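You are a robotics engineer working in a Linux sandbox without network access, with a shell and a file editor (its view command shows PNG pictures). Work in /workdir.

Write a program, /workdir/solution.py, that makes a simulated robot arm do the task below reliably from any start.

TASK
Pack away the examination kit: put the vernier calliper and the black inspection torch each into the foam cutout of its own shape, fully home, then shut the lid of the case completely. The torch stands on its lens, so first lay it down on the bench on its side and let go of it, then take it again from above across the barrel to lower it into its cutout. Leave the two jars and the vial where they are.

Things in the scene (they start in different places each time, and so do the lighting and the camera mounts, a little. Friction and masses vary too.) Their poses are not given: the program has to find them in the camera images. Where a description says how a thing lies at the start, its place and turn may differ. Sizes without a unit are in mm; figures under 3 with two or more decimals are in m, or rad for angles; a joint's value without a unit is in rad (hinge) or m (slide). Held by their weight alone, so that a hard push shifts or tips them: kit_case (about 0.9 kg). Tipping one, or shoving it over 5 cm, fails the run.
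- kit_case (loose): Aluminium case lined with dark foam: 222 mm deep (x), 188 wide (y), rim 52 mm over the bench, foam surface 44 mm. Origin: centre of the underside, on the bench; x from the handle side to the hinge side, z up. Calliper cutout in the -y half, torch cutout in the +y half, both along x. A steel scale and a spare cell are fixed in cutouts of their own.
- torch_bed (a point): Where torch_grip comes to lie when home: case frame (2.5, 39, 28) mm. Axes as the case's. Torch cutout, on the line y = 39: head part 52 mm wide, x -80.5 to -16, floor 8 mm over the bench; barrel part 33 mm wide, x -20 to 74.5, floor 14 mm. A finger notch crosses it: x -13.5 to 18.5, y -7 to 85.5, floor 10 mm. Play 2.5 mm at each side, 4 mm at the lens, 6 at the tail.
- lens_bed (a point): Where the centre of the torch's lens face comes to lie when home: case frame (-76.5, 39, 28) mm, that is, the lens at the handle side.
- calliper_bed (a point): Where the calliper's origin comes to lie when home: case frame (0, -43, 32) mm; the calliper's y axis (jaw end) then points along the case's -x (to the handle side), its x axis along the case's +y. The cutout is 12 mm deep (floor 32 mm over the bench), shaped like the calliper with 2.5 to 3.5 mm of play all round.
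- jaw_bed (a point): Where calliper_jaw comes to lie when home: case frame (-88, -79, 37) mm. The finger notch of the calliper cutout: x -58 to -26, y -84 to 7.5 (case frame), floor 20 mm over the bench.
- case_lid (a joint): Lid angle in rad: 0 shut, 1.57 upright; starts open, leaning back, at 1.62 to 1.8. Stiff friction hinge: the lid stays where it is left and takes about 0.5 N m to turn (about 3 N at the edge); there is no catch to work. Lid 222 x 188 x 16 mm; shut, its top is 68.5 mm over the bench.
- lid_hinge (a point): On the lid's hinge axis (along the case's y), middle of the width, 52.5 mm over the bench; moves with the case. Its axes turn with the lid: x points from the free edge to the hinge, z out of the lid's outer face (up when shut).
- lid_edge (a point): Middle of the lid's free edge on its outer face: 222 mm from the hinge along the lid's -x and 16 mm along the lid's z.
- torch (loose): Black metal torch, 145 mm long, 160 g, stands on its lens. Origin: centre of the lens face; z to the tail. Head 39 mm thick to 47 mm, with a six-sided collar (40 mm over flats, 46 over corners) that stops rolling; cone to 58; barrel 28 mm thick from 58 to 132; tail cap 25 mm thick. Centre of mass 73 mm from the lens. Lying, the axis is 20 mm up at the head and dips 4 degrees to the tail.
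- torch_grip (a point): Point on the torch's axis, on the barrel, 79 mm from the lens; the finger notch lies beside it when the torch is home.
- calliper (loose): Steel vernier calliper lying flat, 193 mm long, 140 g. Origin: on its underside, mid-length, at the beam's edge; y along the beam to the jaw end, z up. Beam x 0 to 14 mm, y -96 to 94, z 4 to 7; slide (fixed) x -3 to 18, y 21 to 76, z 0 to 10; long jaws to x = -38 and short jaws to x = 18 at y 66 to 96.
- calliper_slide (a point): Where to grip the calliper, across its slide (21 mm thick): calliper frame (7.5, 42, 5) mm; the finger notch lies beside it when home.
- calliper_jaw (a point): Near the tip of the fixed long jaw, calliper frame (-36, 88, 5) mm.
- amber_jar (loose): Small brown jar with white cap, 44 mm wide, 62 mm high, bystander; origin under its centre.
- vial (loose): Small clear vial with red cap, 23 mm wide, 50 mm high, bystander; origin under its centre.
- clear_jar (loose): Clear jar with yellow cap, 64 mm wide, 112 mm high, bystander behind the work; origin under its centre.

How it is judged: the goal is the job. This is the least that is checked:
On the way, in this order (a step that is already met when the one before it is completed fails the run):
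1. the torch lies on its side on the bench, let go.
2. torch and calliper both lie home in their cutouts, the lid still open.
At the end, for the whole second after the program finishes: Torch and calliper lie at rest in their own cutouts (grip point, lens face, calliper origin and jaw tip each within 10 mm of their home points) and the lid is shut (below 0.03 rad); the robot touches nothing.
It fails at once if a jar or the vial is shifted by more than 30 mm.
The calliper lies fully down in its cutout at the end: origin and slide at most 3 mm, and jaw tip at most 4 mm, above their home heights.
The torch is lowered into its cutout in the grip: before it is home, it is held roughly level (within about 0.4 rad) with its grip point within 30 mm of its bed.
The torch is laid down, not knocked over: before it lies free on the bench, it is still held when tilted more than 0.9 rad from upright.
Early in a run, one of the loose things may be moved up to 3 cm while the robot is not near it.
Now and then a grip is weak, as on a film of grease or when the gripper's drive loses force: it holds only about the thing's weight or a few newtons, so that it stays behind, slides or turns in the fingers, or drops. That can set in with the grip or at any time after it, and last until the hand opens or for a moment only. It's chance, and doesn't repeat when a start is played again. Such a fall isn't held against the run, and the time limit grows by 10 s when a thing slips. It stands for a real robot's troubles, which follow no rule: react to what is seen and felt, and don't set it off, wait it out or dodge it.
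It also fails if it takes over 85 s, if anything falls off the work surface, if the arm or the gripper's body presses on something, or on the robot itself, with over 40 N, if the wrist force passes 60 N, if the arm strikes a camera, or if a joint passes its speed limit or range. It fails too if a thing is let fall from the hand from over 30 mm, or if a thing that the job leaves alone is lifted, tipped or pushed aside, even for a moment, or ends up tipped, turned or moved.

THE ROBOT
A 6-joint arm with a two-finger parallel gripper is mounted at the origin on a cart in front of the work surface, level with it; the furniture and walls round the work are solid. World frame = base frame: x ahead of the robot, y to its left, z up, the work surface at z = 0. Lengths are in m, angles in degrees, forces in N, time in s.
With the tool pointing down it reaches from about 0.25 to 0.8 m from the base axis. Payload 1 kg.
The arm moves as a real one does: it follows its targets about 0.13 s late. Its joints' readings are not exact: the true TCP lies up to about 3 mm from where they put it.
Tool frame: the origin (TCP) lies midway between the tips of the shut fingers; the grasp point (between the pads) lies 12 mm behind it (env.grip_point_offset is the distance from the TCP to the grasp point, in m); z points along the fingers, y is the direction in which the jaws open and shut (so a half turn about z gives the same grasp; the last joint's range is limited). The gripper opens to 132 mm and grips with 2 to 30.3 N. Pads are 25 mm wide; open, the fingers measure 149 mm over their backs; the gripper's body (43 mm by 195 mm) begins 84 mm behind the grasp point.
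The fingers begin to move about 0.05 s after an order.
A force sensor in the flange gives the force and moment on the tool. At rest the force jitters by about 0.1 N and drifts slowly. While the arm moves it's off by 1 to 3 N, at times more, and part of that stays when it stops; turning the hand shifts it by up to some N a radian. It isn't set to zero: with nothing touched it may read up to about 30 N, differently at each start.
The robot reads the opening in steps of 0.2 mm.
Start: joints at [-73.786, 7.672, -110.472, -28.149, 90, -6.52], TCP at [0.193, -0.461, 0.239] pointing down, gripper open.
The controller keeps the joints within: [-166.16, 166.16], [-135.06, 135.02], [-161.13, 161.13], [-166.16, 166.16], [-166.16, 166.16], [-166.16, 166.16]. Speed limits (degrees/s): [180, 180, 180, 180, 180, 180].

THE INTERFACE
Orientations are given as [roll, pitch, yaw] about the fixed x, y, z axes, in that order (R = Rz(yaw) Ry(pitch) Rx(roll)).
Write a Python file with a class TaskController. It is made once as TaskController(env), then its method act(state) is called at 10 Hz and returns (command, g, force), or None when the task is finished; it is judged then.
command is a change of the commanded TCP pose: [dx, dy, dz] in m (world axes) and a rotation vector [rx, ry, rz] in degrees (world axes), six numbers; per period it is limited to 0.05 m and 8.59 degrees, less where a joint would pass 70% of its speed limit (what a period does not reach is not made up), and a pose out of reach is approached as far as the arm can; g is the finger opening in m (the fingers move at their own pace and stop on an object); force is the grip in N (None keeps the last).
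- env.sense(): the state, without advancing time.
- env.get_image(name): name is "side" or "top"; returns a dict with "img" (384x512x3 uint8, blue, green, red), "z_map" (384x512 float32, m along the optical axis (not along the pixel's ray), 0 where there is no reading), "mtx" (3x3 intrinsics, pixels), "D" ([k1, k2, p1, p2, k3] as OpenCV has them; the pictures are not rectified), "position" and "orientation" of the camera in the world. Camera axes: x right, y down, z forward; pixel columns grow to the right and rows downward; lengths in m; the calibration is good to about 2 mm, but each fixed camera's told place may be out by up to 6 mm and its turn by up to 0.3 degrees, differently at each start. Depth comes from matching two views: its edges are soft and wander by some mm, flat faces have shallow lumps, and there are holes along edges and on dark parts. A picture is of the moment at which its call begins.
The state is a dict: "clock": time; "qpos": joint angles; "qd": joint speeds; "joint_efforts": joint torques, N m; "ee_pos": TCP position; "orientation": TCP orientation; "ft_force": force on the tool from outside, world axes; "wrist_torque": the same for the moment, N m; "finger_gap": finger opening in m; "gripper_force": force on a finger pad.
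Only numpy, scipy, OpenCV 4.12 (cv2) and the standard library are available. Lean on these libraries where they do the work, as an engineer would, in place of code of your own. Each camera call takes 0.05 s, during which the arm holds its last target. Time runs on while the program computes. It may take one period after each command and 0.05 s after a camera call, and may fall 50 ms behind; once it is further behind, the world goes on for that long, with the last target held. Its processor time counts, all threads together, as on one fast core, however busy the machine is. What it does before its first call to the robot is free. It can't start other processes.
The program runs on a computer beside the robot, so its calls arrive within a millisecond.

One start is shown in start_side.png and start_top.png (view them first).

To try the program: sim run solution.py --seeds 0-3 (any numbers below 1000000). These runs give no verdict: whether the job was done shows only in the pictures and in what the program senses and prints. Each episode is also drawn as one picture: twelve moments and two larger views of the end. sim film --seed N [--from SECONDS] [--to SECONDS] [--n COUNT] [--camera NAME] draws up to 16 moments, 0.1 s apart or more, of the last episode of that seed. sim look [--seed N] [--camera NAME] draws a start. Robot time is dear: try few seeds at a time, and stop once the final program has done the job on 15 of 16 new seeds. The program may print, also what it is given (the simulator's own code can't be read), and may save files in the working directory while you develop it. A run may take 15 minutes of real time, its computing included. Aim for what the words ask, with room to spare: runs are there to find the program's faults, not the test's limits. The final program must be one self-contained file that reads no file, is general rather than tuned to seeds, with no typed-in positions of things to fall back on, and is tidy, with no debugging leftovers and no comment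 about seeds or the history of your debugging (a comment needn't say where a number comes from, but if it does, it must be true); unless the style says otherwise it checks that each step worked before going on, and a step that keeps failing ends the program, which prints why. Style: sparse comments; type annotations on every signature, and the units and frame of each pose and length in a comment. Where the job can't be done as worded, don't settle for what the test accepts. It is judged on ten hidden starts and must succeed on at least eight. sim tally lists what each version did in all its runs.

View /workdir/start_side.png

View /workdir/start_top.png

```bash
cd /workdir; ls -la; sim --help; sim run --help; sim film --help; sim look --help; python3 -V; nproc; python3 -c "import matplotlib; print('mpl')"
```

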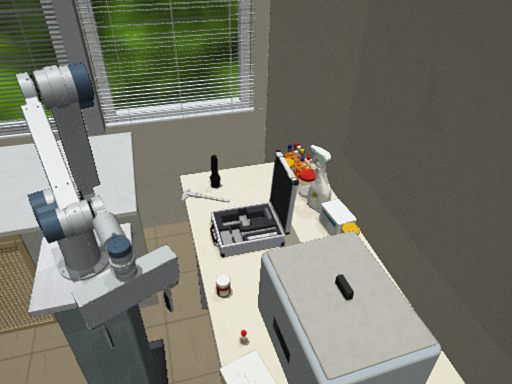

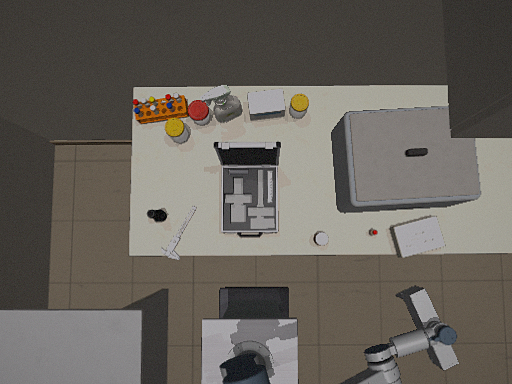

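```text
total 688
drwxr-xr-x  3 agent agent   4096 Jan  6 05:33 .
drwxr-xr-x 23 root  root    4096 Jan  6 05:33 ..
drwxr-xr-x  2 agent agent   4096 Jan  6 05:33 pics
-rw-r--r--  1 agent agent 360301 Jan  1  1970 start_side.png
-rw-r--r--  1 agent agent 327720 Jan  1  1970 start_top.png
usage: sim [-h] {run,look,film,tally} ...

positional arguments:
  {run,look,film,tally}

options:
  -h, --help            show this help message and exit
usage: sim run [-h] [--seeds SEEDS] [--film] program

positional arguments:
  program

options:
  -h, --help     show this help message and exit
  --seeds SEEDS
  --film
usage: sim film [-h] [--seed SEED] [--from START] [--to STOP] [--n N]
                [--camera CAMERA]

options:
  -h, --help       show this help message and exit
  --seed SEED
  --from START
  --to STOP
  --n N
  --camera CAMERA
usage: sim look [-h] [--seed SEED] [--camera CAMERA]

options:
  -h, --help       show this help message and exit
  --seed SEED
  --camera CAMERA
Python 3.13.15
4
Traceback (most recent call last):
  File "<string>", line 1, in <module>
    import matplotlib; print('mpl')
    ^^^^^^^^^^^^^^^^^
ModuleNotFoundError: No module named 'matplotlib'
```

```bash
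cd /workdir; mkdir -p data; cat > grab.py <<'E'
import numpy as np, pickle, time, os
class TaskController:
    def __init__(s, env):
        s.env=env; s.n=0
    def act(s, st):
        d={'st':st,'side':[],'top':[]}
        for i in range(4):
            for c in ('side','top'):
                d[c].append(s.env.get_image(c))
        print(st, s.env.grip_point_offset, [a for a in dir(s.env) if not a.startswith('_')])
        for c in ('side','top'):
            print({k:v for k,v in d[c][0].items() if k not in('img','z_map')})
        k=len(os.listdir('data'))
        pickle.dump(d,open(f'data/g{time.time():.3f}.pkl','wb'))
        return None
E
sim run grab.py --seeds 0-5; ls data pics; sim tally
```

```text
seed 0: ran (1.7 s)
  peaks (forces smoothed over 0.04 s; joint_speed as a share of its limit): {'wrist_N': 0.03, 'joint_speed': 0.0}
  printed:
    {'clock': 0.0, 'qpos': array([ -73.78562343,    7.70498697, -110.54187464,  -28.11065492,
             90.00016243,   -6.52058907]), 'qd': array([ 0.01441626, -0.0094248 , -0.02899568, -0.05366759, -0.05478669,
           -0.01533788]), 'joint_efforts': array([ 1.55026528e-02, -1.22365283e+01,  9.55603068e+00, -1.95091010e+00,
           -2.52200945e-03,  8.27891257e-03]), 'ee_pos': array([ 0.19305001, -0.46058671,  0.2375942 ]), 'orientation': array([-1.79984371e+02,  1.35307140e-01, -6.72650161e+01]), 'ft_force': array([ 2.85143223,  4.98166902, -8.31247754]), 'wrist_torque': array([ 0.15762814, -0.01810505,  0.04372031]), 'gripper_force': 0.0, 'finger_gap': 0.131838} 0.0115 ['Unreachable', 'get_image', 'grip_point_offset', 'sense']
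    {'mtx': array([[402.84144788,   0.        , 254.25072301],
           [  0.        , 402.84144788, 193.74478367],
           [  0.        ,   0.        ,   1.        ]]), 'D': array([0.01603013, 0.        , 0.        , 0.        , 0.        ]), 'position': array([ 0.277799  , -1.01287353,  1.01033705]), 'orientation': array([-129.77331099,    1.07861263,  -16.5347568 ])}
    {'mtx': array([[442.00984679,   0.        , 260.46381718],
           [  0.        , 442.00984679, 192.2408288 ],
           [  0.        ,   0.        ,   1.        ]]), 'D': array([-0.02773891,  0.        ,  0.        ,  0.        ,  0.        ]), 'position': array([ 0.41033666, -0.01634079,  1.47824615]), 'orientation': array([-1.73112059e+02, -1.09187633e-01, -8.98480596e+01])}
seed 1: ran (1.7 s)
  peaks (forces smoothed over 0.04 s; joint_speed as a share of its limit): {'wrist_N': 0.03, 'joint_speed': 0.0}
  printed:
    {'clock': 0.0, 'qpos': array([ -73.7854713 ,    7.70512639, -110.54208679,  -28.11080635,
             90.00020541,   -6.52018669]), 'qd': array([-0.01979234,  0.01468988, -0.02169957, -0.0351381 ,  0.04040516,
            0.02782551]), 'joint_efforts': array([  0.01997894, -12.26359638,   9.56624711,  -1.94784461,
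             0.02028815,   0.01924459]), 'ee_pos': array([ 0.19305115, -0.46058535,  0.23759175]), 'orientation': array([-1.79984306e+02,  1.35501221e-01, -6.72652663e+01]), 'ft_force': array([ 0.60405155, -5.10479642, -2.15307989]), 'wrist_torque': array([0.0134156 , 0.00393975, 0.0023233 ]), 'gripper_force': 0.0, 'finger_gap': 0.131838} 0.0115 ['Unreachable', 'get_image', 'grip_point_offset', 'sense']
    {'mtx': array([[402.84144788,   0.        , 254.25072301],
           [  0.        , 402.84144788, 193.74478367],
           [  0.        ,   0.        ,   1.        ]]), 'D': array([0.01603013, 0.        , 0.        , 0.        , 0.        ]), 'position': array([ 0.2953813 , -1.00788193,  1.03353961]), 'orientation': array([-131.61020695,    0.48276566,  -15.40721282])}
    {'mtx': array([[442.00984679,   0.        , 260.46381718],
           [  0.        , 442.00984679, 192.2408288 ],
           [  0.        ,   0.        ,   1.        ]]), 'D': array([-0.02773891,  0.        ,  0.        ,  0.        ,  0.        ]), 'position': array([ 0.41011289, -0.02703139,  1.4737624 ]), 'orientation': array([-174.51610349,   -0.27272262,  -91.10215071])}
seed 2: ran (1.7 s)
  peaks (forces smoothed over 0.04 s; joint_speed as a share of its limit): {'wrist_N': 0.03, 'joint_speed': 0.0}
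  printed:
    {'clock': 0.0, 'qpos': array([ -73.78526654,    7.7051316 , -110.54198895,  -28.11066911,
             90.0000399 ,   -6.52006464]), 'qd': array([-0.02596123, -0.01619573,  0.05200106, -0.01523094,  0.01643542,
           -0.05171228]), 'joint_efforts': array([ 1.55768071e-02, -1.22817918e+01,  9.55522400e+00, -1.95132161e+00,
           -6.48989572e-04, -1.48470013e-02]), 'ee_pos': array([ 0.19305223, -0.46058495,  0.23759209]), 'orientation': array([-1.79984466e+02,  1.35564365e-01, -6.72651836e+01]), 'ft_force': array([-0.21765352, -1.65285739, -7.22818516]), 'wrist_torque': array([ 0.04672131, -0.10676996,  0.02367857]), 'gripper_force': 0.0, 'finger_gap': 0.131838} 0.0115 ['Unreachable', 'get_image', 'grip_point_offset', 'sense']
    {'mtx': array([[402.84144788,   0.        , 254.25072301],
           [  0.        , 402.84144788, 193.74478367],
           [  0.        ,   0.        ,   1.        ]]), 'D': array([0.01603013, 0.        , 0.        , 0.        , 0.        ]), 'position': array([ 0.30046037, -1.01293458,  1.02862668]), 'orientation': array([-129.24432032,    0.75589108,  -15.72804517])}
    {'mtx': array([[442.00984679,   0.        , 260.46381718],
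           [  0.        , 442.00984679, 192.2408288 ],
           [  0.        ,   0.        ,   1.        ]]), 'D': array([-0.02773891,  0.        ,  0.        ,  0.        ,  0.        ]), 'position': array([ 0.39638481, -0.03455595,  1.50263137]), 'orientation': array([-173.32117908,    0.35927489,  -91.67769996])}
seed 3: ran (1.7 s)
  peaks (forces smoothed over 0.04 s; joint_speed as a share of its limit): {'wrist_N': 0.03, 'joint_speed': 0.0}
  printed:
    {'clock': 0.0, 'qpos': array([ -73.78541408,    7.70510423, -110.5421409 ,  -28.1106864 ,
             90.00041015,   -6.52026684]), 'qd': array([-0.03410793,  0.03068603,  0.02595701, -0.00538373, -0.02331152,
           -0.04009535]), 'joint_efforts': array([-1.69983498e-03, -1.23123620e+01,  9.55057364e+00, -1.92816335e+00,
            9.09173500e-03, -2.93806725e-03]), 'ee_pos': array([ 0.19305213, -0.46058417,  0.23759119]), 'orientation': array([-1.79984086e+02,  1.35628855e-01, -6.72651289e+01]), 'ft_force': array([2.45949613, 0.23004871, 0.69833815]), 'wrist_torque': array([-0.00633782, -0.03211932,  0.02285765]), 'gripper_force': 0.0, 'finger_gap': 0.131838} 0.0115 ['Unreachable', 'get_image', 'grip_point_offset', 'sense']
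    {'mtx': array([[402.84144788,   0.        , 254.25072301],
           [  0.        , 402.84144788, 193.74478367],
           [  0.        ,   0.        ,   1.        ]]), 'D': array([0.01603013, 0.        , 0.        , 0.        , 0.        ]), 'position': array([ 0.27741298, -1.01539131,  1.02532319]), 'orientation': array([-130.10220702,   -1.33788564,  -15.05121362])}
    {'mtx': array([[442.00984679,   0.        , 260.46381718],
           [  0.        , 442.00984679, 192.2408288 ],
           [  0.        ,   0.        ,   1.        ]]), 'D': array([-0.02773891,  0.        ,  0.        ,  0.        ,  0.        ]), 'position': array([ 0.41163512, -0.03498208,  1.49754828]), 'orientation': array([-174.09304064,    0.22433233,  -90.71381794])}
seed 4: ran (1.7 s)
  peaks (forces smoothed over 0.04 s; joint_speed as a share of its limit): {'wrist_N': 0.03, 'joint_speed': 0.0}
  printed:
    {'clock': 0.0, 'qpos': array([ -73.78543545,    7.7051328 , -110.54203191,  -28.11056441,
             90.00023714,   -6.52027721]), 'qd': array([-0.0157274 ,  0.01768367,  0.00647268, -0.05516041, -0.03637115,
           -0.0035707 ]), 'joint_efforts': array([ 1.19769227e-02, -1.22978078e+01,  9.55048118e+00, -1.94313578e+00,
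           -1.91093627e-02, -1.12736405e-02]), 'ee_pos': array([ 0.1930514 , -0.46058466,  0.23759146]), 'orientation': array([-1.79984253e+02,  1.35689796e-01, -6.72651399e+01]), 'ft_force': array([-6.39323998, -0.75298543, -1.80839726]), 'wrist_torque': array([-0.0335309 ,  0.17508175,  0.05321359]), 'gripper_force': 0.0, 'finger_gap': 0.131838} 0.0115 ['Unreachable', 'get_image', 'grip_point_offset', 'sense']
    {'mtx': array([[402.84144788,   0.        , 254.25072301],
           [  0.        , 402.84144788, 193.74478367],
           [  0.        ,   0.        ,   1.        ]]), 'D': array([0.01603013, 0.        , 0.        , 0.        , 0.        ]), 'position': array([ 0.28439843, -1.00661153,  1.0341017 ]), 'orientation': array([-130.43080903,   -0.92361011,  -15.52819866])}
    {'mtx': array([[442.00984679,   0.        , 260.46381718],
           [  0.        , 442.00984679, 192.2408288 ],
           [  0.        ,   0.        ,   1.        ]]), 'D': array([-0.02773891,  0.        ,  0.        ,  0.        ,  0.        ]), 'position': array([ 0.41230296, -0.02882466,  1.47036014]), 'orientation': array([-172.98784055,   -0.27788245,  -91.87844933])}
seed 5: ran (1.7 s)
  peaks (forces smoothed over 0.04 s; joint_speed as a share of its limit): {'wrist_N': 0.03, 'joint_speed': 0.0}
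  printed:
    {'clock': 0.0, 'qpos': array([ -73.78540262,    7.70497149, -110.54207147,  -28.11091839,
             90.00026604,   -6.52046836]), 'qd': array([ 0.00312118,  0.05817746, -0.0035739 , -0.07723156,  0.00170718,
           -0.01611567]), 'joint_efforts': array([ 1.40187110e-02, -1.23356402e+01,  9.52980589e+00, -1.93362172e+00,
           -2.46495617e-02,  9.63223386e-03]), 'ee_pos': array([ 0.19305208, -0.46058559,  0.23759351]), 'orientation': array([-1.79984278e+02,  1.35213815e-01, -6.72649160e+01]), 'ft_force': array([ 0.93247924, -5.78394386, -1.20596226]), 'wrist_torque': array([-0.40124325, -0.03299425, -0.15754285]), 'gripper_force': 0.0, 'finger_gap': 0.131838} 0.0115 ['Unreachable', 'get_image', 'grip_point_offset', 'sense']
    {'mtx': array([[402.84144788,   0.        , 254.25072301],
           [  0.        , 402.84144788, 193.74478367],
           [  0.        ,   0.        ,   1.        ]]), 'D': array([0.01603013, 0.        , 0.        , 0.        , 0.        ]), 'position': array([ 0.30633713, -1.01807592,  1.01941984]), 'orientation': array([-129.46894611,    0.90580414,  -14.32756461])}
    {'mtx': array([[442.00984679,   0.        , 260.46381718],
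           [  0.        , 442.00984679, 192.2408288 ],
           [  0.        ,   0.        ,   1.        ]]), 'D': array([-0.02773891,  0.        ,  0.        ,  0.        ,  0.        ]), 'position': array([ 0.38672209, -0.02864013,  1.50036834]), 'orientation': array([-1.72663828e+02, -8.83841319e-02, -9.11332752e+01])}
6 run
data:
g1799213617.288.pkl
g1799213617.301.pkl
g1799213617.303.pkl
g1799213619.623.pkl
g1799213623.589.pkl
g1799213623.708.pkl

pics:
version 1, grab.py: 6 runs, on seeds 0-5; peak wrist force 0 N, highest fall 0 mm, largest shift of a thing to be left alone 0 mm
The program as it stands hasn't run.
```

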